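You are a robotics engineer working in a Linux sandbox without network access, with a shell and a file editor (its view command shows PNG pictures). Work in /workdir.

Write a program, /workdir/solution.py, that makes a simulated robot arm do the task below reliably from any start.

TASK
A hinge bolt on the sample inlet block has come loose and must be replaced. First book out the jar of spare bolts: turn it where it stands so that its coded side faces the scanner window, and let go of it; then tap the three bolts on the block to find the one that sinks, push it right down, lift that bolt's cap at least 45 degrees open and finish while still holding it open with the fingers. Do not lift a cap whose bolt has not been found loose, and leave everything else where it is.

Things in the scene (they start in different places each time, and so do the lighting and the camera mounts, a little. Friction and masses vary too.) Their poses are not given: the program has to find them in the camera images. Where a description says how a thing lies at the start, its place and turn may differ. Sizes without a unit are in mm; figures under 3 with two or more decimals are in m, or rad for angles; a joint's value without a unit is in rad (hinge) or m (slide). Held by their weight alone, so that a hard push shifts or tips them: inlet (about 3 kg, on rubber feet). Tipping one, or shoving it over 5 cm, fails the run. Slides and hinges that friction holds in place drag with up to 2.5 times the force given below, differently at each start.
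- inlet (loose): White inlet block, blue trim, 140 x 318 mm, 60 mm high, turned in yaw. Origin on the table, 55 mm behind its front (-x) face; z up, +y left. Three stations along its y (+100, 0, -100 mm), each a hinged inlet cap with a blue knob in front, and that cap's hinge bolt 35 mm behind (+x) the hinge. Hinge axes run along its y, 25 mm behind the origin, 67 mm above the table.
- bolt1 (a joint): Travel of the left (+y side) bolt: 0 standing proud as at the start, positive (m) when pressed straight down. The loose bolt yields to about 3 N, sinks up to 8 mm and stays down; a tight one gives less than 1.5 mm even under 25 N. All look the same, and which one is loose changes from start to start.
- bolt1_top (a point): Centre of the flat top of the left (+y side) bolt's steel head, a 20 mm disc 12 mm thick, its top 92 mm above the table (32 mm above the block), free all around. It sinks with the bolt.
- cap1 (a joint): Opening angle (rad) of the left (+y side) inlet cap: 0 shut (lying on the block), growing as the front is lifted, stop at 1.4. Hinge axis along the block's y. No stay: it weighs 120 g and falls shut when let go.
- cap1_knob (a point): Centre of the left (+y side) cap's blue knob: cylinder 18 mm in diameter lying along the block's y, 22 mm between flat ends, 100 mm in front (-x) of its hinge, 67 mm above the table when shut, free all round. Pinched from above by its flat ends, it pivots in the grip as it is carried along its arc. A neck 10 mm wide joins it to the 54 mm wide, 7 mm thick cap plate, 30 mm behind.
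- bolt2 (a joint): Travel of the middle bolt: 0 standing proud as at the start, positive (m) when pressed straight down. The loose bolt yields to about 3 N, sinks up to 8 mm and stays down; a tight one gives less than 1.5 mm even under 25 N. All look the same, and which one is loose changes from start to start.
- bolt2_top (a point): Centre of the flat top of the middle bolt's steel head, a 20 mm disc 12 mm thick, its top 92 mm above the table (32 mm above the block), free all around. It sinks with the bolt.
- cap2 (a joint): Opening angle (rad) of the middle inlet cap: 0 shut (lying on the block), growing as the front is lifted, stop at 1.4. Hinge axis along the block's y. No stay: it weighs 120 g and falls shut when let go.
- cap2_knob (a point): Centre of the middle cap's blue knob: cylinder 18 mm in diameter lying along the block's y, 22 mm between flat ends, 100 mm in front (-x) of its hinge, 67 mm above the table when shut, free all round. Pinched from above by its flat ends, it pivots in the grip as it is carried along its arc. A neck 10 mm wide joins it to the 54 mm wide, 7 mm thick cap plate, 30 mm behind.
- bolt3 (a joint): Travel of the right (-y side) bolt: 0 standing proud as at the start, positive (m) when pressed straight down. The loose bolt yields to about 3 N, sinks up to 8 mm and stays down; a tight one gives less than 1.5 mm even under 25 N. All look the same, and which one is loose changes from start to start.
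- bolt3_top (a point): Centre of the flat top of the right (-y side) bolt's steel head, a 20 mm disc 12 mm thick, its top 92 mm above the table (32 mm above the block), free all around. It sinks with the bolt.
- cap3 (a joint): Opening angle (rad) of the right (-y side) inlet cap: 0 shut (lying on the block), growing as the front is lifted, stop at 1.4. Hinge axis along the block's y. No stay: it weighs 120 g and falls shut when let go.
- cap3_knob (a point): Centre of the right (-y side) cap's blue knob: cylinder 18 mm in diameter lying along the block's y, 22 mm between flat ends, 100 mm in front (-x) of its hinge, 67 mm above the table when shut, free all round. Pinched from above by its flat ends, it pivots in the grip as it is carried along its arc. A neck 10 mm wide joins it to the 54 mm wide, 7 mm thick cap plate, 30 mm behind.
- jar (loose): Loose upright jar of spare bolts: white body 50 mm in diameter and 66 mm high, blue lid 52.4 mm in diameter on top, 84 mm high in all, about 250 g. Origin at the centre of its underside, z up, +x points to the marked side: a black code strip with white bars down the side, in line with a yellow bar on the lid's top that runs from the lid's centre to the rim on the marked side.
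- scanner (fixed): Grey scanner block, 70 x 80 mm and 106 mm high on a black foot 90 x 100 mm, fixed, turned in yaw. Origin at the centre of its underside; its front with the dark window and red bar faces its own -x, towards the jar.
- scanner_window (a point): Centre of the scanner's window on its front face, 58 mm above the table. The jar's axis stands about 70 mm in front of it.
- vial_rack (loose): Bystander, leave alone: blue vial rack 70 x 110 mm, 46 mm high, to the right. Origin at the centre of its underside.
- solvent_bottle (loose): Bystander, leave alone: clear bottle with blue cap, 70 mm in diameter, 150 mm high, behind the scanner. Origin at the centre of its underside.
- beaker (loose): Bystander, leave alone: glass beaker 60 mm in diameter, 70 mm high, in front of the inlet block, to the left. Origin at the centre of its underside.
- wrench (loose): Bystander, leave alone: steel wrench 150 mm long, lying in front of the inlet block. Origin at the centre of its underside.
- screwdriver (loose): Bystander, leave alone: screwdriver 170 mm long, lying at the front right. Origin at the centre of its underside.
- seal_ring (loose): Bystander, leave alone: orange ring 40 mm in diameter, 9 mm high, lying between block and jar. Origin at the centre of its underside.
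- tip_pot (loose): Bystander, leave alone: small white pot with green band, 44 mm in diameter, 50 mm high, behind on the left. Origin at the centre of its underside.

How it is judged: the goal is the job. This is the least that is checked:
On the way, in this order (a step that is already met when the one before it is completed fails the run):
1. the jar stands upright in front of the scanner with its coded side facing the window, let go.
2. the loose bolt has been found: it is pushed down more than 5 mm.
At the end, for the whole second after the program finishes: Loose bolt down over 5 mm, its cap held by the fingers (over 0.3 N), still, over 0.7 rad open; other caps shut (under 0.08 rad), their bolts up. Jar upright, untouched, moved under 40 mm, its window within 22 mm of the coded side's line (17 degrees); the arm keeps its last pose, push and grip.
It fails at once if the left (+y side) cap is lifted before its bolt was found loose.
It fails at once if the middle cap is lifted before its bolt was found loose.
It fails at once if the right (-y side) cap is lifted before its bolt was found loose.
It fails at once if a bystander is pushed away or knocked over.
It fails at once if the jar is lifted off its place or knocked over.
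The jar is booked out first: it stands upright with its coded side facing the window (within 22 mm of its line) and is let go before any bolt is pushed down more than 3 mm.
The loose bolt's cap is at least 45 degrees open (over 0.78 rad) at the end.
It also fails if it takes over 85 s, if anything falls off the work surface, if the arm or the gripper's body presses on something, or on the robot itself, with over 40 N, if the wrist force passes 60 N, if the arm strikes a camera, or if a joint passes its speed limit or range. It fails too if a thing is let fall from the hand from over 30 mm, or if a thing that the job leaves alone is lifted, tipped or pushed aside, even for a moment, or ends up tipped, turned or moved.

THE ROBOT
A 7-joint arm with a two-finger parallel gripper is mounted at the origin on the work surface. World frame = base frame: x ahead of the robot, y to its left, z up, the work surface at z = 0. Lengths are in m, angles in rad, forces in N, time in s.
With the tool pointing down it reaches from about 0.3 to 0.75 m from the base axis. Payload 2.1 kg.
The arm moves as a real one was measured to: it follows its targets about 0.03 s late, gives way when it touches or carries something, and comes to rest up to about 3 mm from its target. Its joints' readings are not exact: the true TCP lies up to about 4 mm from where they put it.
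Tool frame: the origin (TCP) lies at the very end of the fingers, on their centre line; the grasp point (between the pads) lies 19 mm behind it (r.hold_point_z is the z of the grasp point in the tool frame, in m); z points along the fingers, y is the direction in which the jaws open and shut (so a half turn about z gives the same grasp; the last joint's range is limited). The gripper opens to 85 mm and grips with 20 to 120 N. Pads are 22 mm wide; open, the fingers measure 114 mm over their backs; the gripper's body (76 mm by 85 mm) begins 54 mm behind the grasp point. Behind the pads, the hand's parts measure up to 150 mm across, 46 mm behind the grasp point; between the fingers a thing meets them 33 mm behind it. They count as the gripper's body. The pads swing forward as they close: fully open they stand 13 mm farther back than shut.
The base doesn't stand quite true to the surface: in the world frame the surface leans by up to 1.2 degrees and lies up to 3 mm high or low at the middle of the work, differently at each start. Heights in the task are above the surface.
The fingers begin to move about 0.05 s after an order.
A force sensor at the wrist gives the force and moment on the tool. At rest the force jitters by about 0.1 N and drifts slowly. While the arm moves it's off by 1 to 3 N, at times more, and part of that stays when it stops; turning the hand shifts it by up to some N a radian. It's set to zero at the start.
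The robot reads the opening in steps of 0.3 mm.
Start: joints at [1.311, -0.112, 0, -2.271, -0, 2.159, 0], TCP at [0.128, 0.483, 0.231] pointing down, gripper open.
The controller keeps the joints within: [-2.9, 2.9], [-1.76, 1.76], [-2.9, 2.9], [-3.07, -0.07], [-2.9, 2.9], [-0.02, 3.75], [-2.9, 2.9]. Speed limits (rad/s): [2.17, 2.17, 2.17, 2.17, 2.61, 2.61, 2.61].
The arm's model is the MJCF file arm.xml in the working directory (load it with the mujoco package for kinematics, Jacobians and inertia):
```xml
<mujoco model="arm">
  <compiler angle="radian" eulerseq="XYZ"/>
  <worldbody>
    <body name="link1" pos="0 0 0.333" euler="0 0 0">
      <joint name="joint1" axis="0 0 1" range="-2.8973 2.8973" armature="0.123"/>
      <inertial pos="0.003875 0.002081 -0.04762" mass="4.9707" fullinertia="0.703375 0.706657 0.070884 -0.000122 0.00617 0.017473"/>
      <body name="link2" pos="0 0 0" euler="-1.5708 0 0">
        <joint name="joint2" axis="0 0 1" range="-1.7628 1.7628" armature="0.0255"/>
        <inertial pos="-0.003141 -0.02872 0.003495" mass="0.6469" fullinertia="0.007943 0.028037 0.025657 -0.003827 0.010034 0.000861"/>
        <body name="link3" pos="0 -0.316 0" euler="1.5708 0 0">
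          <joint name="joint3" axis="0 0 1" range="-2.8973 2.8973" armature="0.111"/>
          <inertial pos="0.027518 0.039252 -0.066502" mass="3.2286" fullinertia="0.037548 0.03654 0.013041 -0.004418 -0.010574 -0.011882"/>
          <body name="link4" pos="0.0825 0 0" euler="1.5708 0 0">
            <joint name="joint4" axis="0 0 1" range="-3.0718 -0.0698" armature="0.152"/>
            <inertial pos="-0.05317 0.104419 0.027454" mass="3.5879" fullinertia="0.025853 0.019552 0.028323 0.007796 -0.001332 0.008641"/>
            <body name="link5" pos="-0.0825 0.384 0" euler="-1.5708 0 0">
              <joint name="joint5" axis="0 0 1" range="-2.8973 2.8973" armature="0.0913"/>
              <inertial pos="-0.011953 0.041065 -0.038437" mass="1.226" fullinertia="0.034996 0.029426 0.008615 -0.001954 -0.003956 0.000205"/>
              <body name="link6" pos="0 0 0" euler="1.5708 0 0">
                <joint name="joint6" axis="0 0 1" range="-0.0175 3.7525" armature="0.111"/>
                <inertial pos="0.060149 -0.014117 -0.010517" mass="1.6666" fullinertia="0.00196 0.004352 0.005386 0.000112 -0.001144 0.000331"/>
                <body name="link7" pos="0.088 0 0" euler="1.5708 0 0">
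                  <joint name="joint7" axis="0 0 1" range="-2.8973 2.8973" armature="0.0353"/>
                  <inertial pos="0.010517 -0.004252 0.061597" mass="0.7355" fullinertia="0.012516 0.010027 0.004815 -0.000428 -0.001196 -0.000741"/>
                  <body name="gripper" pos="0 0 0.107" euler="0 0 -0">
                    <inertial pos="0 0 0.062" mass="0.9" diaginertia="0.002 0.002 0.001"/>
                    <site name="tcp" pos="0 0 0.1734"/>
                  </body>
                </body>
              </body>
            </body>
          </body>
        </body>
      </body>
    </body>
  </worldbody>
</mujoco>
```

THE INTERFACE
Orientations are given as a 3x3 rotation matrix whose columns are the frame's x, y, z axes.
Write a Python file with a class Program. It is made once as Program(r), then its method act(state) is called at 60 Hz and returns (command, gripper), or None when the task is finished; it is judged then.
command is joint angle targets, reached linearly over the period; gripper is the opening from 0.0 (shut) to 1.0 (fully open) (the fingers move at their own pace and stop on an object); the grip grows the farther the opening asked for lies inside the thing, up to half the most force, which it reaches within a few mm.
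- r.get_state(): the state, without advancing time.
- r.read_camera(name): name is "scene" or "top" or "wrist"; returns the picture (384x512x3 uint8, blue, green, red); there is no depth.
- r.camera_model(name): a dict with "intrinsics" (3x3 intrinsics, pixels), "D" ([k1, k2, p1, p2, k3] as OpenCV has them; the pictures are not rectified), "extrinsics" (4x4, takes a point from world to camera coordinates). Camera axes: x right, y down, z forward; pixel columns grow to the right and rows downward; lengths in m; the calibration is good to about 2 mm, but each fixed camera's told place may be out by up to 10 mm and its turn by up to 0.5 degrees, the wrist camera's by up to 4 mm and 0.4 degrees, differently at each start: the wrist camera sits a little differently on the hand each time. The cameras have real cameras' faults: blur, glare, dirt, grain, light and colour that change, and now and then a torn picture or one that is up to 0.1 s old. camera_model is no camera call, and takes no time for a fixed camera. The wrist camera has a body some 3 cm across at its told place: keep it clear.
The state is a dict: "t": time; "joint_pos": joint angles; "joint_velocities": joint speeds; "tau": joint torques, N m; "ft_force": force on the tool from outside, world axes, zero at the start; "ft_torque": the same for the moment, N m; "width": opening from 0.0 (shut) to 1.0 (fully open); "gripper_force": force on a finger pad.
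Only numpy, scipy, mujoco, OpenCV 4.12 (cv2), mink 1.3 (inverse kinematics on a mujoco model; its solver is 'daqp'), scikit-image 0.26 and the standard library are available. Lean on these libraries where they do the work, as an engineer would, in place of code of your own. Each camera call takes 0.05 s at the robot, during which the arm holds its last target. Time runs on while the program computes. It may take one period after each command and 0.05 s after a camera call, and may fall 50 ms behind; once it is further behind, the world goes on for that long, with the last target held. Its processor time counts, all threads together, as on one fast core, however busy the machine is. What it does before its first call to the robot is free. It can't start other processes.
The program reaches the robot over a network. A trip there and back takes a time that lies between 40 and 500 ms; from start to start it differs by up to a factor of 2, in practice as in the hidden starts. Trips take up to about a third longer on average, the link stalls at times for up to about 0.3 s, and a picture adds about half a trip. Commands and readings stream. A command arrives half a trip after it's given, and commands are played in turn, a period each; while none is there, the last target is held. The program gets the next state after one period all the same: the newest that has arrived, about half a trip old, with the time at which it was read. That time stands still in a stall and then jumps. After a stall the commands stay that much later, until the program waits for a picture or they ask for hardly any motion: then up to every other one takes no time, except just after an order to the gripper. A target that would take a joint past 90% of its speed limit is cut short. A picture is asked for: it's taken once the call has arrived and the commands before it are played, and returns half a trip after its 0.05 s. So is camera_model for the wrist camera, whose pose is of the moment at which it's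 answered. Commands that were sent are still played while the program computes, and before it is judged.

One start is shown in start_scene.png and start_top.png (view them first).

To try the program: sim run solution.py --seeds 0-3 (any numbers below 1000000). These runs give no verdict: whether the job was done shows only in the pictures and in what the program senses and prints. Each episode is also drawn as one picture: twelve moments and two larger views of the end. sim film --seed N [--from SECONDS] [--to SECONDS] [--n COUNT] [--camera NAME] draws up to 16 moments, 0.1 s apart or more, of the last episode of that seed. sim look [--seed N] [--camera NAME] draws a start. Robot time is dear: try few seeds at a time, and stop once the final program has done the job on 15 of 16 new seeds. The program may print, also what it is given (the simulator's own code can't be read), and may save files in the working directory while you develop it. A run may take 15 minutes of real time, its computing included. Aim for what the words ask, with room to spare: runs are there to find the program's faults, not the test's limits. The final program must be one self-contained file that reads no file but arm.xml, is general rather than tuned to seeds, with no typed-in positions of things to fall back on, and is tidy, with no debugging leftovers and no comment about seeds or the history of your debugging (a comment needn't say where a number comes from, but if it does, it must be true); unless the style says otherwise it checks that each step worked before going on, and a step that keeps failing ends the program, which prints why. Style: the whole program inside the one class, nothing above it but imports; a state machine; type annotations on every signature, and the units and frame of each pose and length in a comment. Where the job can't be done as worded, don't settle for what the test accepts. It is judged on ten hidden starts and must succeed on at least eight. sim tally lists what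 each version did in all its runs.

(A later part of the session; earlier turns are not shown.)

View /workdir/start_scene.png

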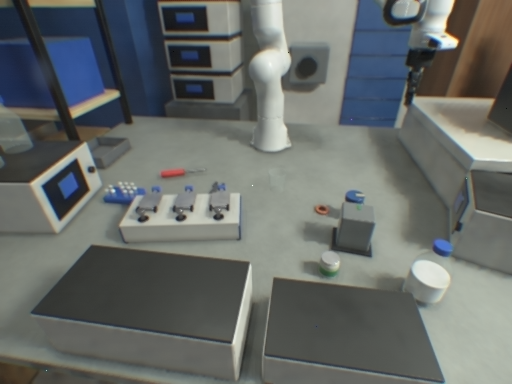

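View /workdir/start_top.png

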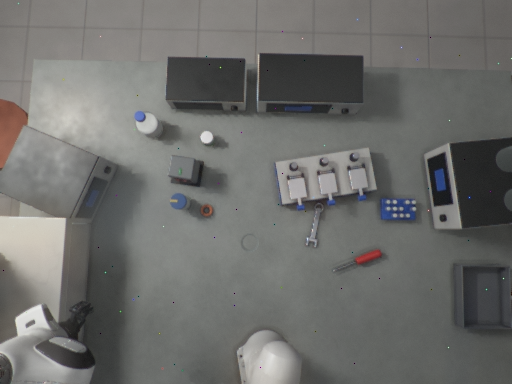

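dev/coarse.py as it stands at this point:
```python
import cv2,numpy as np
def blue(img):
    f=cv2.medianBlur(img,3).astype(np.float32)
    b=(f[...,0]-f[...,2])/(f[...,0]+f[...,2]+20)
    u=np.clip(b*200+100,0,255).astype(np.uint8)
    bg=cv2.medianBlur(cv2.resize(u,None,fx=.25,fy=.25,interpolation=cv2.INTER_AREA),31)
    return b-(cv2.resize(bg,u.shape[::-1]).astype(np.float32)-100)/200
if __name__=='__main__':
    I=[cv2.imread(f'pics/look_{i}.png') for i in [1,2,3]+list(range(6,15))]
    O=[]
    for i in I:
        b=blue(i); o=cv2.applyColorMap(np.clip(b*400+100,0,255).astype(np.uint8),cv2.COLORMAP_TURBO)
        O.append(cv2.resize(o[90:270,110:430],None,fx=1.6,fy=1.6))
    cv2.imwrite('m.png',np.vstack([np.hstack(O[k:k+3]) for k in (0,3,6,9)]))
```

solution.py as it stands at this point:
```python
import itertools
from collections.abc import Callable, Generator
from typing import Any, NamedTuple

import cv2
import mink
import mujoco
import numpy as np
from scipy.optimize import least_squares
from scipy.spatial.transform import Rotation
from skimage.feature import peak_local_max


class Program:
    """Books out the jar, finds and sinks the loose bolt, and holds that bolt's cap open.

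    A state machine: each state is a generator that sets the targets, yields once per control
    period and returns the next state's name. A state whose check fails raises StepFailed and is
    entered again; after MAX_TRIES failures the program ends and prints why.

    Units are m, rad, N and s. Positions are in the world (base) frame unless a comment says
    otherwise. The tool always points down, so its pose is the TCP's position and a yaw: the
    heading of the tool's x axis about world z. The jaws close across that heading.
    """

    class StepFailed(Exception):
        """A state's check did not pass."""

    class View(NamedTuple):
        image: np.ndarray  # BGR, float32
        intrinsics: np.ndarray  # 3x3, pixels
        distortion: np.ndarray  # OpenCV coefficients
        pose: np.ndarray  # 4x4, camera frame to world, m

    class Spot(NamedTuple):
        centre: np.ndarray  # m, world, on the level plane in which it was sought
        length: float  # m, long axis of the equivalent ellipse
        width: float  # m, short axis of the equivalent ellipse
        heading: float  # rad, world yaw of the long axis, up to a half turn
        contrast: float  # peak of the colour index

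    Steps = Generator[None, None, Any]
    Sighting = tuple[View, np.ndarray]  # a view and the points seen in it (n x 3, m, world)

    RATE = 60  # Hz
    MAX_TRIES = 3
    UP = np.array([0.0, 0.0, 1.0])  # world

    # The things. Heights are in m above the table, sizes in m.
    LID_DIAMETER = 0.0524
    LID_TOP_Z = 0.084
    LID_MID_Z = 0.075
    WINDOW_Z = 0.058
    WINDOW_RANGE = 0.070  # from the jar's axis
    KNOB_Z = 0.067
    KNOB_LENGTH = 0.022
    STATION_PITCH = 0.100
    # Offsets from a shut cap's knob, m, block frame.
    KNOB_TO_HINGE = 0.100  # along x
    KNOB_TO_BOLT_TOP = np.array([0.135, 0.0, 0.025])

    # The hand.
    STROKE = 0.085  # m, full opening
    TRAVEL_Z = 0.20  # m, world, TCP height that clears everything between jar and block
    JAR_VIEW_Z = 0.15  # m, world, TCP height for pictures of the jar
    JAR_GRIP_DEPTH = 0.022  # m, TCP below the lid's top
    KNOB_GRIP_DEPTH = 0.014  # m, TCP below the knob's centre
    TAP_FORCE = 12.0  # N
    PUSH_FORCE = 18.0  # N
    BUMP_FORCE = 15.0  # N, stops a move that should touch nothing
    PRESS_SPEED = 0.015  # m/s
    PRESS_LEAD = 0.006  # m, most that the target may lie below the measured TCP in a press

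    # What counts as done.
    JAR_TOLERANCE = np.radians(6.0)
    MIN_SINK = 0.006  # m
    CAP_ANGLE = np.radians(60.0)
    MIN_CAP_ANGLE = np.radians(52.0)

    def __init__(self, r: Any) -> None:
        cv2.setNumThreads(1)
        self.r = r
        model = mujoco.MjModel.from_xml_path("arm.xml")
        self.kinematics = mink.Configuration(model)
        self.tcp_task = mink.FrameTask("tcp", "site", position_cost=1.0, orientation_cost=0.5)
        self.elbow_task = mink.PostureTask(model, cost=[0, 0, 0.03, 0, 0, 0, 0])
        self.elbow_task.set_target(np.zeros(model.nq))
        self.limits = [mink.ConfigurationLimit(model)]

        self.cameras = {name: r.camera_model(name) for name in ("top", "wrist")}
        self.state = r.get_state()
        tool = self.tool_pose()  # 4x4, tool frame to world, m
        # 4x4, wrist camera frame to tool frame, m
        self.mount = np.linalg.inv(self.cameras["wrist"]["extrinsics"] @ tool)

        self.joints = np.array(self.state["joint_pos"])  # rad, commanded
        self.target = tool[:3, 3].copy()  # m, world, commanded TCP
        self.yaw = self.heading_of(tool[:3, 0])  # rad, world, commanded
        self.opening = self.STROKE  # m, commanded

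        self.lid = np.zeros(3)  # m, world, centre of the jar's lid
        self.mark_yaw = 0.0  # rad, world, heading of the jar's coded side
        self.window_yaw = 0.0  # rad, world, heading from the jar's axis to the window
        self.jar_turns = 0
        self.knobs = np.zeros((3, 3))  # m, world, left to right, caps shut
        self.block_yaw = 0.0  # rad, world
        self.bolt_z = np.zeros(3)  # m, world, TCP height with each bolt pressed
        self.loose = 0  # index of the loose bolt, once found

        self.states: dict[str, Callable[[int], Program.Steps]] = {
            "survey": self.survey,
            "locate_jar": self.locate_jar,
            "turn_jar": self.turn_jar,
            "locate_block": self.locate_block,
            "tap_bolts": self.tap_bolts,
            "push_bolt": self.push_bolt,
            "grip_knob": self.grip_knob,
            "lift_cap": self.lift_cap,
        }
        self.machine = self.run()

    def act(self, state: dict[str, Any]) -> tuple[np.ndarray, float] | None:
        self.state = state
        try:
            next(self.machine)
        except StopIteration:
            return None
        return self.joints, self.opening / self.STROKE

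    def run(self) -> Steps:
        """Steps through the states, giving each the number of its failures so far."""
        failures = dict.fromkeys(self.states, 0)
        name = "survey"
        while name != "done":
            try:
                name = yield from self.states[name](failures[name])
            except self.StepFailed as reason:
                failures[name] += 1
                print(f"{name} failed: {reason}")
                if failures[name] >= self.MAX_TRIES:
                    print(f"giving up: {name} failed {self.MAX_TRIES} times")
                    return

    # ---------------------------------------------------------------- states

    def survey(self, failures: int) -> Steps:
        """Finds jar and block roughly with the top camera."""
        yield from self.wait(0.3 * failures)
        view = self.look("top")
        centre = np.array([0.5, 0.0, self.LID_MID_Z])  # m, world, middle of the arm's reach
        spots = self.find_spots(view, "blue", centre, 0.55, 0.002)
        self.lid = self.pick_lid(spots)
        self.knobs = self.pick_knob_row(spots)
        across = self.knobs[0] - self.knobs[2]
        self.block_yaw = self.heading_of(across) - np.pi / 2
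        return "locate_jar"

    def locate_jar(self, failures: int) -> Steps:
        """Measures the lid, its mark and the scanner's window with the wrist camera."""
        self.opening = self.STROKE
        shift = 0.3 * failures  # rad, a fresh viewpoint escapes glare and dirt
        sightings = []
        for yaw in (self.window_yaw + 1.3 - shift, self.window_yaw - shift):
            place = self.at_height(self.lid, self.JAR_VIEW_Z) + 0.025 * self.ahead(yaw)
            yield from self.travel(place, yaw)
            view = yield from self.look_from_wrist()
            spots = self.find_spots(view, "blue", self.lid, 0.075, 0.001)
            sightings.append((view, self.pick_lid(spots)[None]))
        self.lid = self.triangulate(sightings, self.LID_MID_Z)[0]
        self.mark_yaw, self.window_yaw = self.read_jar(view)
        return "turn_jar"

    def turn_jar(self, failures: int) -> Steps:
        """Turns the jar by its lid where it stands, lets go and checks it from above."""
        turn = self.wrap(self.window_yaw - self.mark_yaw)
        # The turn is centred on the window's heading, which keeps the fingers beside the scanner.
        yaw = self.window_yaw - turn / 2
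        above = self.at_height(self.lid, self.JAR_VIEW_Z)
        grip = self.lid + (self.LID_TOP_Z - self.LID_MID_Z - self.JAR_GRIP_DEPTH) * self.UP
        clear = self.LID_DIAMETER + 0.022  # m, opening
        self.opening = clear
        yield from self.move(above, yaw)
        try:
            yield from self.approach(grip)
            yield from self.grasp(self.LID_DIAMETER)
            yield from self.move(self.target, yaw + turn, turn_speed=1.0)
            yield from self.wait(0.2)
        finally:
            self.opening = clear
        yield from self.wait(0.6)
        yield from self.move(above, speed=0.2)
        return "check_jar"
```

```bash
cd /workdir; cat > solution.py <<'E'
import itertools
from collections.abc import Callable, Generator
from typing import Any, NamedTuple

import cv2
import mink
import mujoco
import numpy as np
from scipy.optimize import least_squares
from scipy.spatial.transform import Rotation
from skimage.feature import peak_local_max


class Program:
    """Books out the jar, finds and sinks the loose bolt, and holds that bolt's cap open.

    A state machine: each state is a generator that sets the targets, yields once per control
    period and returns the next state's name. A state whose check fails raises StepFailed; the
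    hand then backs off and the machine goes back to an earlier state. When one state has failed
    MAX_TRIES times, the program ends and prints why.

    Units are m, rad, N and s. Positions are in the world (base) frame unless a comment says
    otherwise. The tool always points down, so its pose is the TCP's position and a yaw: the
    heading of the tool's x axis about world z. The jaws close across that heading.
    """

    class StepFailed(Exception):
        """A state's check did not pass."""

    class View(NamedTuple):
        image: np.ndarray  # BGR, float32
        intrinsics: np.ndarray  # 3x3, pixels
        distortion: np.ndarray  # OpenCV coefficients
        pose: np.ndarray  # 4x4, camera frame to world, m

    class Spot(NamedTuple):
        centre: np.ndarray  # m, world, on the level plane in which it was sought
        length: float  # m, long axis of the equivalent ellipse
        width: float  # m, short axis of the equivalent ellipse
        heading: float  # rad, world yaw of the long axis, up to a half turn
        contrast: float  # peak of the colour index

    Steps = Generator[None, None, Any]

    RATE = 60  # Hz
    MAX_TRIES = 3
    UP = np.array([0.0, 0.0, 1.0])  # world

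    # The things: sizes in m, heights (_Z) in m above the table.
    LID_DIAMETER = 0.0524
    LID_HEIGHT = 0.018
    LID_Z = 0.075  # the lid's centre
    WINDOW_Z = 0.058
    WINDOW_RANGE = 0.070  # from the jar's axis
    KNOB_Z = 0.067
    KNOB_LENGTH = 0.022
    STATION_PITCH = 0.100
    # Offsets from a shut cap's knob, m, block frame.
    CAP_RADIUS = 0.100  # to the hinge, along x
    BOLT_BEHIND = 0.135  # to the bolt's top, along x
    BOLT_ABOVE = 0.025  # to the bolt's top, along z

    # The hand.
    STROKE = 0.085  # m, full opening
    CLEARANCE = 0.022  # m, opening beyond a thing's size when the fingers pass it
    SQUEEZE = 0.003  # m, opening asked for inside a gripped thing
    MAX_WRIST_TURN = 2.7  # rad, either way, of the last joint
    JAR_VIEW_Z = 0.15  # m, world, TCP height for pictures of the jar
    BLOCK_VIEW_Z = 0.20  # m, world, TCP height for pictures of the block
    JAR_GRIP_DEPTH = 0.013  # m, TCP below the lid's centre
    KNOB_GRIP_DEPTH = 0.014  # m, TCP below the knob's centre
    HOVER = 0.014  # m, TCP above a bolt's top before a press
    PRESS_SPEED = 0.012  # m/s
    PRESS_LEAD = 0.006  # m, most that the target may lie below the measured TCP in a press
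    TAP_FORCE = 12.0  # N
    PUSH_FORCE = 18.0  # N
    BUMP_FORCE = 15.0  # N, change of wrist force that stops a guarded move
    HOLD_FORCE = 5.0  # N, on a pad, from which a thing counts as gripped

    # What counts as done.
    JAR_TOLERANCE = np.radians(6.0)
    MIN_SINK = 0.006  # m
    CAP_ANGLE = np.radians(60.0)
    MIN_CAP_ANGLE = np.radians(52.0)

    # Weights of blue, green and red in each colour index, and the least peak that counts.
    COLOURS = {
        "blue": ((1.0, 0.0, -1.0), 0.06),
        "yellow": ((-1.0, 0.5, 0.5), 0.06),
        "red": ((-0.5, -0.5, 1.0), 0.04),
    }

    def __init__(self, r: Any) -> None:
        cv2.setNumThreads(1)
        self.r = r
        model = mujoco.MjModel.from_xml_path("arm.xml")
        self.kinematics = mink.Configuration(model)
        self.tcp_task = mink.FrameTask("tcp", "site", position_cost=1.0, orientation_cost=0.5)
        self.elbow_task = mink.PostureTask(model, cost=[0, 0, 0.03, 0, 0, 0, 0])
        self.elbow_task.set_target(np.zeros(model.nq))
        self.limits = [mink.ConfigurationLimit(model)]

        self.cameras = {name: r.camera_model(name) for name in ("top", "wrist")}
        self.state = r.get_state()
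        tool = self.tool_pose()  # 4x4, tool frame to world, m
        # 4x4, wrist camera frame to tool frame, m
        self.mount = np.linalg.inv(self.cameras["wrist"]["extrinsics"] @ tool)

        self.joints = np.array(self.state["joint_pos"])  # rad, commanded
        self.target = tool[:3, 3].copy()  # m, world, commanded TCP
        self.yaw = self.heading_of(tool[:3, 0])  # rad, world, commanded
        self.opening = self.STROKE  # m, commanded

        self.lid = np.zeros(3)  # m, world, centre of the jar's lid
        self.mark_yaw = 0.0  # rad, world, heading of the jar's coded side
        self.window_yaw = 0.0  # rad, world, heading from the jar's axis to the window
        self.knobs = np.zeros((3, 3))  # m, world, left to right, caps shut
        self.block_yaw = 0.0  # rad, world
        self.loose = 0  # index of the loose bolt, once found
        self.proud_z = 0.0  # m, world, TCP height at which the loose bolt's top stood

        # Each state, and the state to go back to when it fails.
        self.states: dict[str, tuple[Callable[[], Program.Steps], str]] = {
            "survey": (self.survey, "survey"),
            "locate_jar": (self.locate_jar, "locate_jar"),
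            "turn_jar": (self.turn_jar, "locate_jar"),
            "check_jar": (self.check_jar, "locate_jar"),
            "locate_block": (self.locate_block, "locate_block"),
            "tap_bolts": (self.tap_bolts, "locate_block"),
            "push_bolt": (self.push_bolt, "push_bolt"),
            "grip_knob": (self.grip_knob, "grip_knob"),
            "lift_cap": (self.lift_cap, "grip_knob"),
        }
        self.failures = dict.fromkeys(self.states, 0)
        self.machine = self.run()

    def act(self, state: dict[str, Any]) -> tuple[np.ndarray, float] | None:
        self.state = state
        try:
            next(self.machine)
        except StopIteration:
            return None
        return self.joints, self.opening / self.STROKE

    def run(self) -> Steps:
        name = "survey"
        while name != "done":
            step, fallback = self.states[name]
            try:
                name = yield from step()
            except self.StepFailed as reason:
                self.failures[name] += 1
                print(f"{name} failed: {reason}")
                yield from self.back_off()
                if self.failures[name] >= self.MAX_TRIES:
                    print(f"giving up: {name} failed {self.MAX_TRIES} times")
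                    return
                name = fallback

    # ------------------------------------------------------------------ states

    def survey(self) -> Steps:
        """Finds jar and block roughly with the top camera."""
        view = yield from self.look("top")
        middle = np.array([0.5, 0.0, self.LID_Z])  # m, world, middle of the arm's reach
        spots = self.find_spots(view, "blue", middle, 0.55, 0.002)
        spots = [s for s in spots if 0.25 < np.linalg.norm(s.centre[:2]) < 0.80]
        self.lid = self.pick_lid(view, spots)
        self.set_knobs(self.pick_knob_row(spots))
        return "locate_jar"

    def locate_jar(self) -> Steps:
        """Measures the lid, its mark and the scanner's window with the wrist camera."""
        self.opening = self.STROKE
        shift = 0.3 * self.failures["locate_jar"]  # rad, a new viewpoint escapes glare and dirt
        views, seen = [], []
        for yaw in (self.window_yaw + 1.3 - shift, self.window_yaw - shift):
            view, lid = yield from self.view_jar(yaw)
            views.append(view)
            seen.append(lid[None])
        self.lid = self.triangulate(views, seen, self.LID_Z)[0]
        self.read_jar(views[-1], seen[-1][0])
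        return "turn_jar"

    def turn_jar(self) -> Steps:
        """Turns the jar by its lid where it stands, and lets go."""
        turn = self.wrap(self.window_yaw - self.mark_yaw)
        # Centring the turn on the window's heading keeps the open fingers beside the scanner.
        bearing = self.heading_of(self.lid)
        slack = self.MAX_WRIST_TURN - abs(turn) / 2
        yaw = float(np.clip(self.window_yaw, bearing - slack, bearing + slack)) - turn / 2
        self.opening = self.LID_DIAMETER + self.CLEARANCE
        yield from self.move(self.at_height(self.lid, self.JAR_VIEW_Z), yaw)
        yield from self.approach(self.lid - self.JAR_GRIP_DEPTH * self.UP)
        yield from self.grasp(self.LID_DIAMETER)
        yield from self.move(self.target, yaw + turn, turn_speed=1.0)
        yield from self.settle()
        self.check_grip(self.LID_DIAMETER)
        yield from self.release()
        return "check_jar"

    def check_jar(self) -> Steps:
        """Checks from above that the coded side faces the window."""
        view, lid = yield from self.view_jar(self.window_yaw)
        self.read_jar(view, lid)
        error = self.wrap(self.mark_yaw - self.window_yaw)
        if abs(error) > self.JAR_TOLERANCE:
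            raise self.StepFailed(f"the code points {np.degrees(error):.0f} deg off the window")
        print(f"jar booked out, its code {np.degrees(abs(error)):.1f} deg off the window")
        return "locate_block"

    def locate_block(self) -> Steps:
        """Measures the knobs from two opposite sides, which cancels the camera's offset."""
        self.opening = self.STROKE
        # The camera stays behind the front face, whose blue trim would merge with the knobs.
        behind = 0.035 + 0.012 * self.failures["locate_block"]  # m, block x, from the knobs
        over = self.knobs[1] + behind * self.ahead(self.block_yaw)  # m, world
        views, seen = [], []
        for yaw in (self.block_yaw - np.pi / 2, self.block_yaw + np.pi / 2):
            place = over - self.mount[1, 3] * self.ahead(yaw - np.pi / 2)  # m, world
            yield from self.travel(self.at_height(place, self.BLOCK_VIEW_Z), yaw)
            view = yield from self.look("wrist")
            spots = self.find_spots(view, "blue", self.knobs[1], 0.15, 0.001)
            views.append(view)
            seen.append(self.pick_knob_row(spots))
        self.set_knobs(self.triangulate(views, seen, self.KNOB_Z))
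        return "tap_bolts"

    def tap_bolts(self) -> Steps:
        """Taps all three bolts; the loose one ends below the line through the other two."""
        heights = np.zeros(3)  # m, world, TCP on each bolt
        for index in range(3):
            heights[index] = yield from self.press_bolt(index, self.TAP_FORCE)
        loose = int(np.argmin(heights))
        tight = [index for index in range(3) if index != loose]
        proud_z = float(np.polyval(np.polyfit(tight, heights[tight], 1), loose))
        if proud_z - heights[loose] < self.MIN_SINK * 0.75:
            raise self.StepFailed(f"no bolt sank, tops at {np.round(heights * 1e3, 1)} mm")
        self.loose, self.proud_z = loose, proud_z
        return "push_bolt"

    def push_bolt(self) -> Steps:
        """Pushes the loose bolt right down."""
        sink = self.proud_z - (yield from self.press_bolt(self.loose, self.PUSH_FORCE))  # m
        if sink < self.MIN_SINK:
            raise self.StepFailed(f"bolt {self.loose + 1} is only {sink * 1e3:.1f} mm down")
        print(f"bolt {self.loose + 1} is loose and {sink * 1e3:.1f} mm down")
        return "grip_knob"

    def grip_knob(self) -> Steps:
        """Pinches the flat ends of the loose bolt's knob from above."""
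        # m, world; the touch on the bolts gives the height better than the camera does
        knob = self.at_height(self.knobs[self.loose], self.proud_z - self.BOLT_ABOVE)
        self.opening = self.KNOB_LENGTH + self.CLEARANCE
        yield from self.travel(knob + 0.045 * self.UP, self.block_yaw)
        yield from self.approach(knob - self.KNOB_GRIP_DEPTH * self.UP)
        yield from self.grasp(self.KNOB_LENGTH)
        return "lift_cap"

    def lift_cap(self) -> Steps:
        """Carries the knob along its arc and holds it; lays the cap down again on a failure."""
        start = self.target  # m, world, commanded TCP with the cap shut
        start_z = self.tool_pose()[2, 3]  # m, world, measured
        rest = self.state["ft_force"]
        angle = 0.0  # rad, of the cap
        try:
            for share in self.ramp(3.0):
                angle = share * self.CAP_ANGLE
                self.aim(start + self.cap_arc(angle), self.block_yaw)
                yield
                self.check_force(rest)
            yield from self.settle()
            yield from self.wait(0.5)
            self.check_grip(self.KNOB_LENGTH)
            reached = np.arcsin(min((self.tool_pose()[2, 3] - start_z) / self.CAP_RADIUS, 1.0))
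            if reached < self.MIN_CAP_ANGLE:
                raise self.StepFailed(f"the cap opened only {np.degrees(reached):.0f} deg")
        except self.StepFailed:
            for share in self.ramp(2.0):
                self.aim(start + self.cap_arc((1 - share) * angle), self.block_yaw)
                yield
            raise
        print(f"holding cap {self.loose + 1} open at {np.degrees(reached):.0f} deg")
        return "done"

    # ------------------------------------------------------------------ skills

    def view_jar(self, yaw: float) -> Steps:
        """Looks down at the jar; returns the view and the lid's centre in it (m, world)."""
        place = self.at_height(self.lid, self.JAR_VIEW_Z) + 0.025 * self.ahead(yaw)  # m, world
        yield from self.travel(place, yaw)
        view = yield from self.look("wrist")
        return view, self.pick_lid(view, self.find_spots(view, "blue", self.lid, 0.08, 0.001))

    def press_bolt(self, index: int, force: float) -> Steps:
        """Presses a bolt with the shut fingers; returns the TCP's height on it (m, world)."""
        top = (self.knobs[index] + self.BOLT_BEHIND * self.ahead(self.block_yaw)
               + self.BOLT_ABOVE * self.UP)  # m, world
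        hover = top + self.HOVER * self.UP  # m, world
        self.opening = 0.0
        yield from self.travel(hover + 0.008 * self.UP, self.block_yaw)
        yield from self.approach(hover)
        rest = self.state["ft_force"][2]
        deadline = self.state["t"] + 6.0
        while self.state["ft_force"][2] - rest < force:
            height = self.tool_pose()[2, 3]  # m, world
            if height < top[2] - 0.020 or self.state["t"] > deadline:
                raise self.StepFailed(f"bolt {index + 1} did not push back")
            # Limiting the lead limits the force, however late the readings are.
            lower = max(self.target[2] - self.PRESS_SPEED / self.RATE, height - self.PRESS_LEAD)
            self.aim(self.at_height(self.target, lower), self.yaw)
            yield
        yield from self.wait(0.35)
        height = float(self.tool_pose()[2, 3])  # m, world
        yield from self.move(hover + 0.008 * self.UP, self.yaw)
        return height

    def grasp(self, size: float) -> Steps:
        """Closes on a thing that is `size` (m) wide."""
        self.opening = size - self.SQUEEZE
        yield from self.wait(2.0, until=lambda: self.state["gripper_force"] > self.HOLD_FORCE)
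        yield from self.wait(0.3)
        self.check_grip(size)

    def release(self) -> Steps:
        """Opens the fingers clear of what they hold."""
        self.opening = min(self.finger_gap() + self.CLEARANCE, self.STROKE)
        yield from self.wait(2.0, until=lambda: self.finger_gap() > self.opening - 0.003)

    def back_off(self) -> Steps:
        """Lets go and rises clear of the work."""
        if self.state["gripper_force"] > self.HOLD_FORCE and self.opening > 0.0:
            yield from self.release()
        clear_z = max(self.target[2], self.JAR_VIEW_Z)  # m, world
        yield from self.move(self.at_height(self.target, clear_z), self.yaw, speed=0.15)

    def check_grip(self, size: float) -> None:
        """Fails unless the pads press on a thing that is `size` (m) wide."""
        gap, force = self.finger_gap(), self.state["gripper_force"]
        if force < self.HOLD_FORCE or abs(gap - size) > 0.004:
            raise self.StepFailed(f"no grip: {gap * 1e3:.1f} mm between the pads, {force:.1f} N")

    def check_force(self, rest: np.ndarray) -> None:
        """Fails if the wrist force has left `rest` (N, world) by more than BUMP_FORCE."""
        force = np.linalg.norm(self.state["ft_force"] - rest)
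        if force > self.BUMP_FORCE:
            raise self.StepFailed(f"the hand met an unexpected {force:.0f} N")

    # ------------------------------------------------------------------ motion

    def travel(self, goal: np.ndarray, yaw: float) -> Steps:
        """Goes to `goal` (m, world), crossing at the higher of the two heights."""
        level = max(self.target[2], goal[2])  # m, world
        if level - self.target[2] > 0.002:
            yield from self.move(self.at_height(self.target, level), self.yaw)
        yield from self.move(self.at_height(goal, level), yaw)
        if level - goal[2] > 0.002:
            yield from self.move(goal, yaw)

    def approach(self, goal: np.ndarray) -> Steps:
        """Moves slowly to `goal` (m, world), watching the force, and trims the resting error."""
        yield from self.settle()
        rest = self.state["ft_force"]
        for _ in self.move(goal, self.yaw, speed=0.10):
            yield
            self.check_force(rest)
        yield from self.settle()
        self.check_force(rest)
        error = np.clip(goal - self.tool_pose()[:3, 3], -0.003, 0.003)  # m, world
        if np.linalg.norm(error[:2]) > 0.001:
            yield from self.move(goal + error, self.yaw)

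    def move(self, goal: np.ndarray, yaw: float, speed: float = 0.4,
             turn_speed: float = 1.8) -> Steps:
        """Moves straight to `goal` (m, world) and `yaw`; the speeds (m/s, rad/s) are peaks."""
        start, start_yaw = self.target, self.yaw
        distance = np.linalg.norm(goal - start)  # m
        wrist_turn = abs(yaw - start_yaw - self.heading_of(goal) + self.heading_of(start))  # rad
        duration = max(1.5 * distance / speed, 1.5 * wrist_turn / turn_speed,
                       2.2 * np.sqrt(distance), 0.2)
        for share in self.ramp(duration):
            self.aim(start + share * (goal - start), start_yaw + share * (yaw - start_yaw))
            yield

    def settle(self) -> Steps:
        """Waits until the readings show the arm at rest at its target."""
        def at_rest() -> bool:
            return bool(np.abs(self.state["joint_velocities"]).max() < 0.01
                        and np.abs(self.state["joint_pos"] - self.joints).max() < 0.02)

        yield from self.wait(0.15)
        yield from self.wait(1.0, until=at_rest)

    def wait(self, duration: float, until: Callable[[], bool] = lambda: False) -> Steps:
        """Holds the targets for `duration` (s) on the robot's clock, or until a test passes."""
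        end = self.state["t"] + duration
        while self.state["t"] < end and not until():
            yield

    def aim(self, position: np.ndarray, yaw: float) -> None:
        """Sets the joint targets for the TCP at `position` (m, world), pointing down."""
        rotation = mink.SO3.from_rpy_radians(np.pi, 0.0, yaw)
        self.tcp_task.set_target(mink.SE3.from_rotation_and_translation(rotation, position))
        self.kinematics.update(self.joints)
        for _ in range(2):
            step = mink.solve_ik(self.kinematics, [self.tcp_task, self.elbow_task], 1.0, "daqp",
                                 damping=1e-6, limits=self.limits)
            self.kinematics.integrate_inplace(step, 1.0)
        self.joints, self.target, self.yaw = self.kinematics.q, position, yaw

    def tool_pose(self) -> np.ndarray:
        """The measured pose of the tool (4x4, tool frame to world, m)."""
        self.kinematics.update(self.state["joint_pos"])
        return self.kinematics.get_transform_frame_to_world("tcp", "site").as_matrix()

    def finger_gap(self) -> float:
        """The measured opening (m)."""
        return self.state["width"] * self.STROKE

    # ------------------------------------------------------------------ vision

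    def look(self, name: str) -> Steps:
        """Returns a View at rest: the median of three pictures, to drop grain and torn frames."""
        yield from self.settle()
        image = np.median([self.r.read_camera(name) for _ in range(3)], axis=0)
        self.state = self.r.get_state()
        camera = self.cameras[name]
        if name == "wrist":
            pose = self.tool_pose() @ self.mount
        else:
            pose = np.linalg.inv(camera["extrinsics"])
        return self.View(cv2.medianBlur(image.astype(np.float32), 3),
                         np.array(camera["intrinsics"]), np.array(camera["D"]), pose)

    def find_spots(self, view: View, colour: str, middle: np.ndarray, reach: float,
                   cell: float) -> list[Spot]:
        """Finds patches of a colour on the level plane through `middle` (m, world).

        The picture is resampled onto a grid of `cell` (m) out to `reach` (m). Each patch is
        outlined at a share of its own peak, so that its size does not depend on the exposure.
        """
        weights, least = self.COLOURS[colour]
        balanced = view.image / np.median(view.image[::4, ::4], axis=(0, 1))
        index = (balanced @ weights) / (balanced @ np.abs(weights) + 0.2)

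        corner = middle - np.array([reach, reach, 0.0])  # m, world, of the first cell
        to_camera = np.linalg.inv(view.pose)[:3]
        homography = to_camera @ np.array([[cell, 0, 0, 0], [0, cell, 0, 0], [*corner, 1]]).T
        cells = round(2 * reach / cell)
        maps = cv2.initUndistortRectifyMap(view.intrinsics, view.distortion,
                                           np.linalg.inv(homography), np.eye(3), (cells, cells),
                                           cv2.CV_32FC1)
        plane = cv2.remap(index.astype(np.float32), *maps, cv2.INTER_LINEAR)
        plane = cv2.GaussianBlur(plane, (0, 0), 1.0)

        spots = []
        taken = np.zeros((cells + 2, cells + 2), bool)
        for row, column in peak_local_max(plane, 3, threshold_abs=least, num_peaks=300):
            if taken[row + 1, column + 1]:
                continue
            peak = float(plane[row, column])
            patch = np.zeros(taken.shape, np.uint8)
            cv2.floodFill(plane, patch, (int(column), int(row)), 0, 0.5 * peak, 2.0,
                          4 | cv2.FLOODFILL_FIXED_RANGE | cv2.FLOODFILL_MASK_ONLY)
            patch[[0, -1]] = patch[:, [0, -1]] = 0
            is_shoulder = taken[patch > 0].any()
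            taken |= patch > 0
            moments = cv2.moments(cv2.convexHull(cv2.findNonZero(patch[1:-1, 1:-1])))
            if is_shoulder or moments["m00"] < 4:
                continue
            spread = np.array([[moments["mu20"], moments["mu11"]],
                               [moments["mu11"], moments["mu02"]]]) / moments["m00"]
            variances, axes = np.linalg.eigh(spread)
            width, length = 4 * cell * np.sqrt(variances)  # m
            centre = corner + cell * np.array([moments["m10"], moments["m01"], 0]) / moments["m00"]
            spots.append(self.Spot(centre, length, width, self.heading_of(axes[:, 1]), peak))
        return spots

    def pick_lid(self, view: View, spots: list[Spot]) -> np.ndarray:
        """The centre (m, world) of the blue spot that is most like the jar's lid."""
        def misfit(spot: Program.Spot) -> float:
            return max(abs(spot.length - self.LID_DIAMETER), abs(spot.width - self.LID_DIAMETER))

        lid = min(spots, key=misfit, default=None)
        if lid is None or misfit(lid) > 0.012:
            raise self.StepFailed("the jar's lid is not in the picture")
        return lid.centre

    def pick_knob_row(self, spots: list[Spot]) -> np.ndarray:
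        """The three knob-sized spots that lie a pitch apart (3x3, m, world, left to right)."""
        small = sorted((s for s in spots if s.width > 0.010 and s.length < 0.040),
                       key=lambda spot: -spot.contrast)[:30]
        for trio in itertools.combinations(small, 3):
            row = np.array(sorted((spot.centre for spot in trio), key=lambda point: -point[1]))
            span = np.linalg.norm(row[0] - row[2])  # m
            bend = np.linalg.norm(row[1] - (row[0] + row[2]) / 2)  # m
            if abs(span - 2 * self.STATION_PITCH) < 0.015 and bend < 0.006:
                return row
        raise self.StepFailed("the three knobs are not in the picture")

    def set_knobs(self, knobs: np.ndarray) -> None:
        """Keeps the knobs (3x3, m, world, left to right) and the block's yaw that they give."""
        self.knobs = knobs
        self.block_yaw = self.heading_of(knobs[0] - knobs[2]) - np.pi / 2

    def read_jar(self, view: View, lid: np.ndarray) -> None:
        """Sets the headings of mark and window from a view with the lid at `lid` (m, world)."""
        top = lid + self.LID_HEIGHT / 2 * self.UP  # m, world
        marks = [s for s in self.find_spots(view, "yellow", top, 0.04, 0.0005)
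                 if 0.006 < np.linalg.norm(s.centre - top) < 0.022 and s.length > 1.8 * s.width]
        if not marks:
            raise self.StepFailed("the yellow bar on the lid is not in the picture")
        mark = max(marks, key=lambda spot: spot.length)
        outward = (mark.centre - top) @ self.ahead(mark.heading) > 0
        self.mark_yaw = mark.heading if outward else mark.heading + np.pi

        axis = lid + (self.WINDOW_Z - self.LID_Z) * self.UP  # m, world
        bars = [s for s in self.find_spots(view, "red", axis, 0.13, 0.001)
                if abs(np.linalg.norm(s.centre - axis) - self.WINDOW_RANGE) < 0.025
                and s.length > max(0.035, 2.2 * s.width)]
        if not bars:
            raise self.StepFailed("the scanner's red bar is not in the picture")
        window = max(bars, key=lambda spot: spot.contrast).centre  # m, world
        self.window_yaw = self.heading_of(window - axis)

    def triangulate(self, views: list[View], seen: list[np.ndarray], height: float) -> np.ndarray:
        """Fits a row of points, a pitch apart, together with the wrist camera's mounting error.

        `seen` holds for each view one point (m, world) on the line of sight to each point of
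        the row; `height` (m) is the row's nominal height. Returns the row (n x 3, m, world).
        """
        count = len(seen[0])
        stations = self.STATION_PITCH * ((count - 1) / 2 - np.arange(count))  # m, along the row

        def row_of(x: np.ndarray) -> np.ndarray:
            return x[:3] + np.outer(stations, self.ahead(x[3] + np.pi / 2) + x[4] * self.UP)

        def residuals(x: np.ndarray) -> np.ndarray:
            # x: the row's middle (m, world), yaw and slope; the camera's shift (m) and turn
            # (rad) in its own frame. Each residual is divided by its expected size.
            parts = [[(x[2] - height) / 0.004, x[3] / 1.0, x[4] / 0.012],
                     x[5:8] / 0.0025, x[8:] / 0.004]
            for view, points in zip(views, seen):
                origin, rotation = view.pose[:3, 3], view.pose[:3, :3]
                sight = (points - origin) @ rotation  # m, camera frame
                model = Rotation.from_rotvec(x[8:]).apply((row_of(x) - origin) @ rotation - x[5:8])
                parts.append((model[:, :2] / model[:, 2:] - sight[:, :2] / sight[:, 2:]) / 0.002)
            return np.concatenate([np.ravel(part) for part in parts])

        guess = np.concatenate([seen[0].mean(axis=0), np.zeros(8)])
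        fit = least_squares(residuals, guess, x_scale=0.01)
        if np.abs(fit.fun).max() > 6.0:
            raise self.StepFailed("the wrist camera's views disagree")
        return row_of(fit.x)

    # ------------------------------------------------------------------ geometry

    def cap_arc(self, angle: float) -> np.ndarray:
        """The knob's displacement (m, world) with its cap open by `angle`."""
        return self.CAP_RADIUS * ((1 - np.cos(angle)) * self.ahead(self.block_yaw)
                                  + np.sin(angle) * self.UP)

    def ramp(self, duration: float) -> np.ndarray:
        """Shares that rise smoothly to 1, one for each period of `duration` (s)."""
        time = np.linspace(0.0, 1.0, round(duration * self.RATE) + 1)[1:]
        return time * time * (3 - 2 * time)

    @staticmethod
    def ahead(yaw: float) -> np.ndarray:
        """The level unit vector (world) with this heading."""
        return np.array([np.cos(yaw), np.sin(yaw), 0.0])

    @staticmethod
    def heading_of(vector: np.ndarray) -> float:
        """The heading (rad, about world z) of a vector."""
        return float(np.arctan2(vector[1], vector[0]))

    @staticmethod
    def at_height(point: np.ndarray, z: float) -> np.ndarray:
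        """`point` (m, world) moved vertically to the height `z` (m, world)."""
        return np.array([point[0], point[1], z])

    @staticmethod
    def wrap(angle: float) -> float:
        return (angle + np.pi) % (2 * np.pi) - np.pi
E
cat > dev/off.py <<'E'
import sys,pickle,time,glob; sys.path.insert(0,'.')
import numpy as np,cv2
from solution import Program as P
np.set_printoptions(precision=4,suppress=True)
p=P.__new__(P)
def V(x,img=None):
    c=x['cam']; return P.View(cv2.medianBlur((x['img'] if img is None else img).astype(np.float32),3),c['intrinsics'],np.array(c['D']),np.linalg.inv(c['extrinsics']))
def top(v):
    sp=p.find_spots(v,'blue',np.array([.5,0,.075]),.55,.002); sp=[s for s in sp if .25<np.linalg.norm(s.centre[:2])<.8]
    lid=p.pick_lid(v,sp); kn=p.pick_knob_row(sp)
    print(len(sp),'lid',lid[:2],'kn',kn[1,:2],[(round(s.length*1e3),round(s.width*1e3),round(s.contrast,2)) for s in sp if any(s.centre is q or np.allclose(s.centre,q) for q in [lid,*kn])],'big',[(round(s.length*1e3),round(s.width*1e3)) for s in sp if s.width>.03])
    return lid,kn
if __name__=='__main__':
  for s in (2,11,9):
    S={x['tag']:x for x in pickle.load(open(f'dev/s{s}.pkl','rb'))[0]}
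    t=time.time(); lid,kn=top(V(S['top'])); print(time.time()-t)
    seen={}
    for k in 'j0 j1 j2 j3 j4'.split():
        v=V(S[k]); sp=p.find_spots(v,'blue',lid,.08,.001); l=p.pick_lid(v,sp); seen[k]=l[None]
        try: p.read_jar(v,l); print(k,l,[(round(s.length*1e3,1),round(s.width*1e3,1)) for s in sp],np.degrees([p.mark_yaw,p.window_yaw]))
        except P.StepFailed as e: print(k,e)
    for c in (['j2','j3'],['j1','j4'],['j3','j4'],list(seen)): print(c,p.triangulate([V(S[k]) for k in c],[seen[k] for k in c],.075))
    seen={}
    for k in ('k1','k2'):
        sp=p.find_spots(V(S[k]),'blue',kn[1],.15,.001); seen[k]=p.pick_knob_row(sp); print(k,seen[k].ravel(),[(round(s.length*1e3,1),round(s.width*1e3,1)) for s in sp])
    print(p.triangulate([V(S[k]) for k in seen],list(seen.values()),.067).ravel())
  for i in [1,2,3]+list(range(6,15)):
    try: top(V(S['top'],cv2.imread(f'pics/look_{i}.png')))
    except P.StepFailed as e: print(i,e)
E
python dev/off.py
```

```text
30 lid [0.3969 0.2799] kn [ 0.495 -0.132] [(26, 18, 0.4), (25, 21, 0.4), (22, 18, 0.39), (52, 47, 0.3)] big [(119, 71), (52, 47), (108, 44)]
0.03776097297668457
j0 [0.3989 0.2758 0.075 ] [(np.float64(59.0), np.float64(52.1))] [ 47.5989 -15.8503]
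j1 [0.398  0.2768 0.075 ] [(np.float64(55.5), np.float64(52.1)), (np.float64(29.7), np.float64(17.5))] [ 48.7081 -15.9579]
j2 [0.3968 0.2766 0.075 ] [(np.float64(54.2), np.float64(51.8))] [ 48.6893 -16.3724]
j3 [0.3865 0.282  0.075 ] [(np.float64(53.4), np.float64(50.7))] [ 49.3915 -16.7839]
j4 [0.3933 0.269  0.075 ] [(np.float64(54.6), np.float64(52.0))] [ 49.2161 -15.2831]
['j2', 'j3'] [[0.3891 0.2741 0.08  ]]
['j1', 'j4'] [[0.3901 0.2758 0.0794]]
['j3', 'j4'] [[0.3888 0.2748 0.0791]]
['j0', 'j1', 'j2', 'j3', 'j4'] [[0.3893 0.2744 0.0815]]
k1 [ 0.4687 -0.0353  0.075   0.4889 -0.1316  0.075   0.5088 -0.2272  0.075 ] [(np.float64(24.2), np.float64(18.1)), (np.float64(25.5), np.float64(17.9)), (np.float64(29.3), np.float64(17.0)), (np.float64(14.8), np.float64(8.1))]
k2 [ 0.4715 -0.0392  0.075   0.4913 -0.1344  0.075   0.5108 -0.228   0.075 ] [(np.float64(33.2), np.float64(17.7)), (np.float64(27.4), np.float64(17.7)), (np.float64(23.6), np.float64(17.3))]
[ 0.4685 -0.0354  0.0686  0.4886 -0.1333  0.0672  0.5087 -0.2313  0.0658]
11 lid [0.3867 0.3617] kn [ 0.4226 -0.1708] [(24, 17, 0.3), (26, 17, 0.3), (20, 15, 0.3), (50, 47, 0.21)] big [(117, 73), (50, 47), (89, 70)]
0.016785144805908203
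j0 [0.4003 0.3641 0.075 ] [(np.float64(59.5), np.float64(50.5))] [88.8773 -8.6326]
j1 [0.402  0.3646 0.075 ] [(np.float64(55.7), np.float64(49.6))] [88.3162 -8.3222]
j2 [0.4017 0.3644 0.075 ] [(np.float64(54.4), np.float64(49.6))] [89.0038 -8.1959]
j3 [0.3938 0.367  0.075 ] [(np.float64(51.9), np.float64(49.3))] [88.9884 -9.9812]
j4 [0.4    0.3586 0.075 ] [(np.float64(52.1), np.float64(50.4))] [88.889  -5.9324]
['j2', 'j3'] [[0.3961 0.3616 0.0784]]
['j1', 'j4'] [[0.3964 0.3627 0.0779]]
['j3', 'j4'] [[0.3958 0.3621 0.0778]]
['j0', 'j1', 'j2', 'j3', 'j4'] [[0.3962 0.362  0.0757]]
k1 [ 0.4508 -0.0768  0.075   0.4305 -0.1702  0.075   0.4102 -0.266   0.075 ] [(np.float64(24.1), np.float64(18.4)), (np.float64(30.7), np.float64(17.1)), (np.float64(25.3), np.float64(17.4)), (np.float64(6.9), np.float64(4.4)), (np.float64(15.0), np.float64(8.5)), (np.float64(15.7), np.float64(5.6)), (np.float64(15.3), np.float64(4.8))]
k2 [ 0.4538 -0.0803  0.075   0.4334 -0.175   0.075   0.4132 -0.2698  0.075 ] [(np.float64(33.4), np.float64(17.4)), (np.float64(27.1), np.float64(17.2)), (np.float64(23.2), np.float64(17.4)), (np.float64(12.5), np.float64(3.1)), (np.float64(6.6), np.float64(3.2)), (np.float64(29.8), np.float64(3.3)), (np.float64(52.1), np.float64(3.5)), (np.float64(30.3), np.float64(3.1))]
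[ 0.4517 -0.0749  0.0661  0.4308 -0.1726  0.0665  0.4098 -0.2704  0.067 ]
20 lid [0.459  0.2846] kn [ 0.5406 -0.1049] [(23, 15, 0.33), (24, 17, 0.32), (50, 46, 0.32), (27, 19, 0.31)] big [(119, 73), (50, 46), (46, 34)]
0.028996706008911133
j0 [0.452  0.2809 0.075 ] [(np.float64(56.6), np.float64(51.0))] [82.208  27.5735]
j1 [0.4521 0.2818 0.075 ] [(np.float64(54.4), np.float64(50.8))] [82.5131 26.6916]
j2 [0.4506 0.2814 0.075 ] [(np.float64(53.7), np.float64(51.5))] [81.8917 26.3334]
j3 [0.444  0.2823 0.075 ] [(np.float64(53.3), np.float64(51.1)), (np.float64(42.8), np.float64(26.4)), (np.float64(29.7), np.float64(10.6))] [82.8608 27.4292]
j4 [0.4506 0.2778 0.075 ] [(np.float64(53.9), np.float64(52.7)), (np.float64(43.4), np.float64(18.0))] [82.563  27.1532]
['j2', 'j3'] [[0.447  0.2786 0.0775]]
['j1', 'j4'] [[0.4485 0.2807 0.0769]]
['j3', 'j4'] [[0.4469 0.2794 0.0768]]
['j0', 'j1', 'j2', 'j3', 'j4'] [[0.4475 0.2789 0.0797]]
k1 [ 0.5408 -0.0126  0.075   0.5296 -0.1108  0.075   0.5178 -0.2098  0.075 ] [(np.float64(24.5), np.float64(18.4)), (np.float64(25.8), np.float64(18.5)), (np.float64(26.6), np.float64(17.2)), (np.float64(15.5), np.float64(8.8))]
k2 [ 0.5449 -0.0119  0.075   0.5337 -0.1102  0.075   0.5224 -0.2081  0.075 ] [(np.float64(34.0), np.float64(17.8)), (np.float64(27.7), np.float64(17.9)), (np.float64(24.0), np.float64(17.7))]
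[ 0.5425 -0.0114  0.0711  0.5309 -0.1107  0.0709  0.5194 -0.21    0.0707]
11 lid [0.5113 0.3877] kn [0.5612 0.0079] [(26, 19, 0.36), (25, 18, 0.33), (26, 19, 0.32), (53, 51, 0.31)] big [(120, 74), (77, 37), (53, 51)]
33 lid [0.4186 0.2691] kn [ 0.5242 -0.1438] [(27, 20, 0.4), (24, 18, 0.4), (25, 21, 0.37), (50, 47, 0.32)] big [(124, 73), (50, 47)]
16 lid [0.5834 0.2647] kn [ 0.5511 -0.0519] [(24, 17, 0.35), (23, 18, 0.34), (50, 47, 0.33), (24, 17, 0.33)] big [(79, 49), (50, 47)]
13 lid [0.4486 0.341 ] kn [ 0.4544 -0.0217] [(21, 16, 0.37), (21, 16, 0.37), (22, 16, 0.36), (49, 47, 0.31)] big [(79, 35), (81, 41), (72, 47), (34, 30), (49, 47), (47, 31)]
9 lid [0.5155 0.411 ] kn [ 0.5327 -0.0728] [(25, 18, 0.34), (25, 17, 0.34), (23, 17, 0.33), (52, 48, 0.28)] big [(77, 35), (118, 73), (52, 48)]
14 lid [0.5333 0.322 ] kn [ 0.4938 -0.0165] [(20, 14, 0.38), (23, 16, 0.37), (21, 16, 0.35), (51, 46, 0.31)] big [(119, 70), (79, 39), (51, 46)]
9 lid [0.4657 0.2314] kn [0.5359 0.0291] [(25, 18, 0.41), (20, 17, 0.4), (21, 16, 0.4), (51, 48, 0.29)] big [(83, 43), (70, 46), (51, 48), (168, 32)]
20 lid [0.5342 0.3595] kn [0.5219 0.0799] [(20, 17, 0.37), (23, 16, 0.36), (22, 17, 0.36), (49, 48, 0.32)] big [(76, 37), (116, 70), (49, 48), (44, 32), (73, 34)]
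17 lid [0.4595 0.2848] kn [ 0.5399 -0.106 ] [(25, 16, 0.33), (21, 16, 0.33), (27, 19, 0.32), (51, 47, 0.31)] big [(78, 47), (51, 47)]
11 lid [0.4044 0.1981] kn [ 0.4882 -0.1272] [(24, 17, 0.36), (22, 15, 0.36), (20, 15, 0.36), (50, 47, 0.29)] big [(121, 72), (50, 47)]
8 lid [0.4328 0.3525] kn [ 0.4773 -0.1725] [(26, 18, 0.25), (24, 18, 0.25), (21, 15, 0.24), (49, 46, 0.17)] big [(117, 73), (49, 46), (84, 63)]
8 lid [0.5896 0.3291] kn [0.5612 0.0131] [(25, 18, 0.36), (23, 18, 0.34), (23, 18, 0.34), (50, 48, 0.28)] big [(119, 73), (50, 48)]
```

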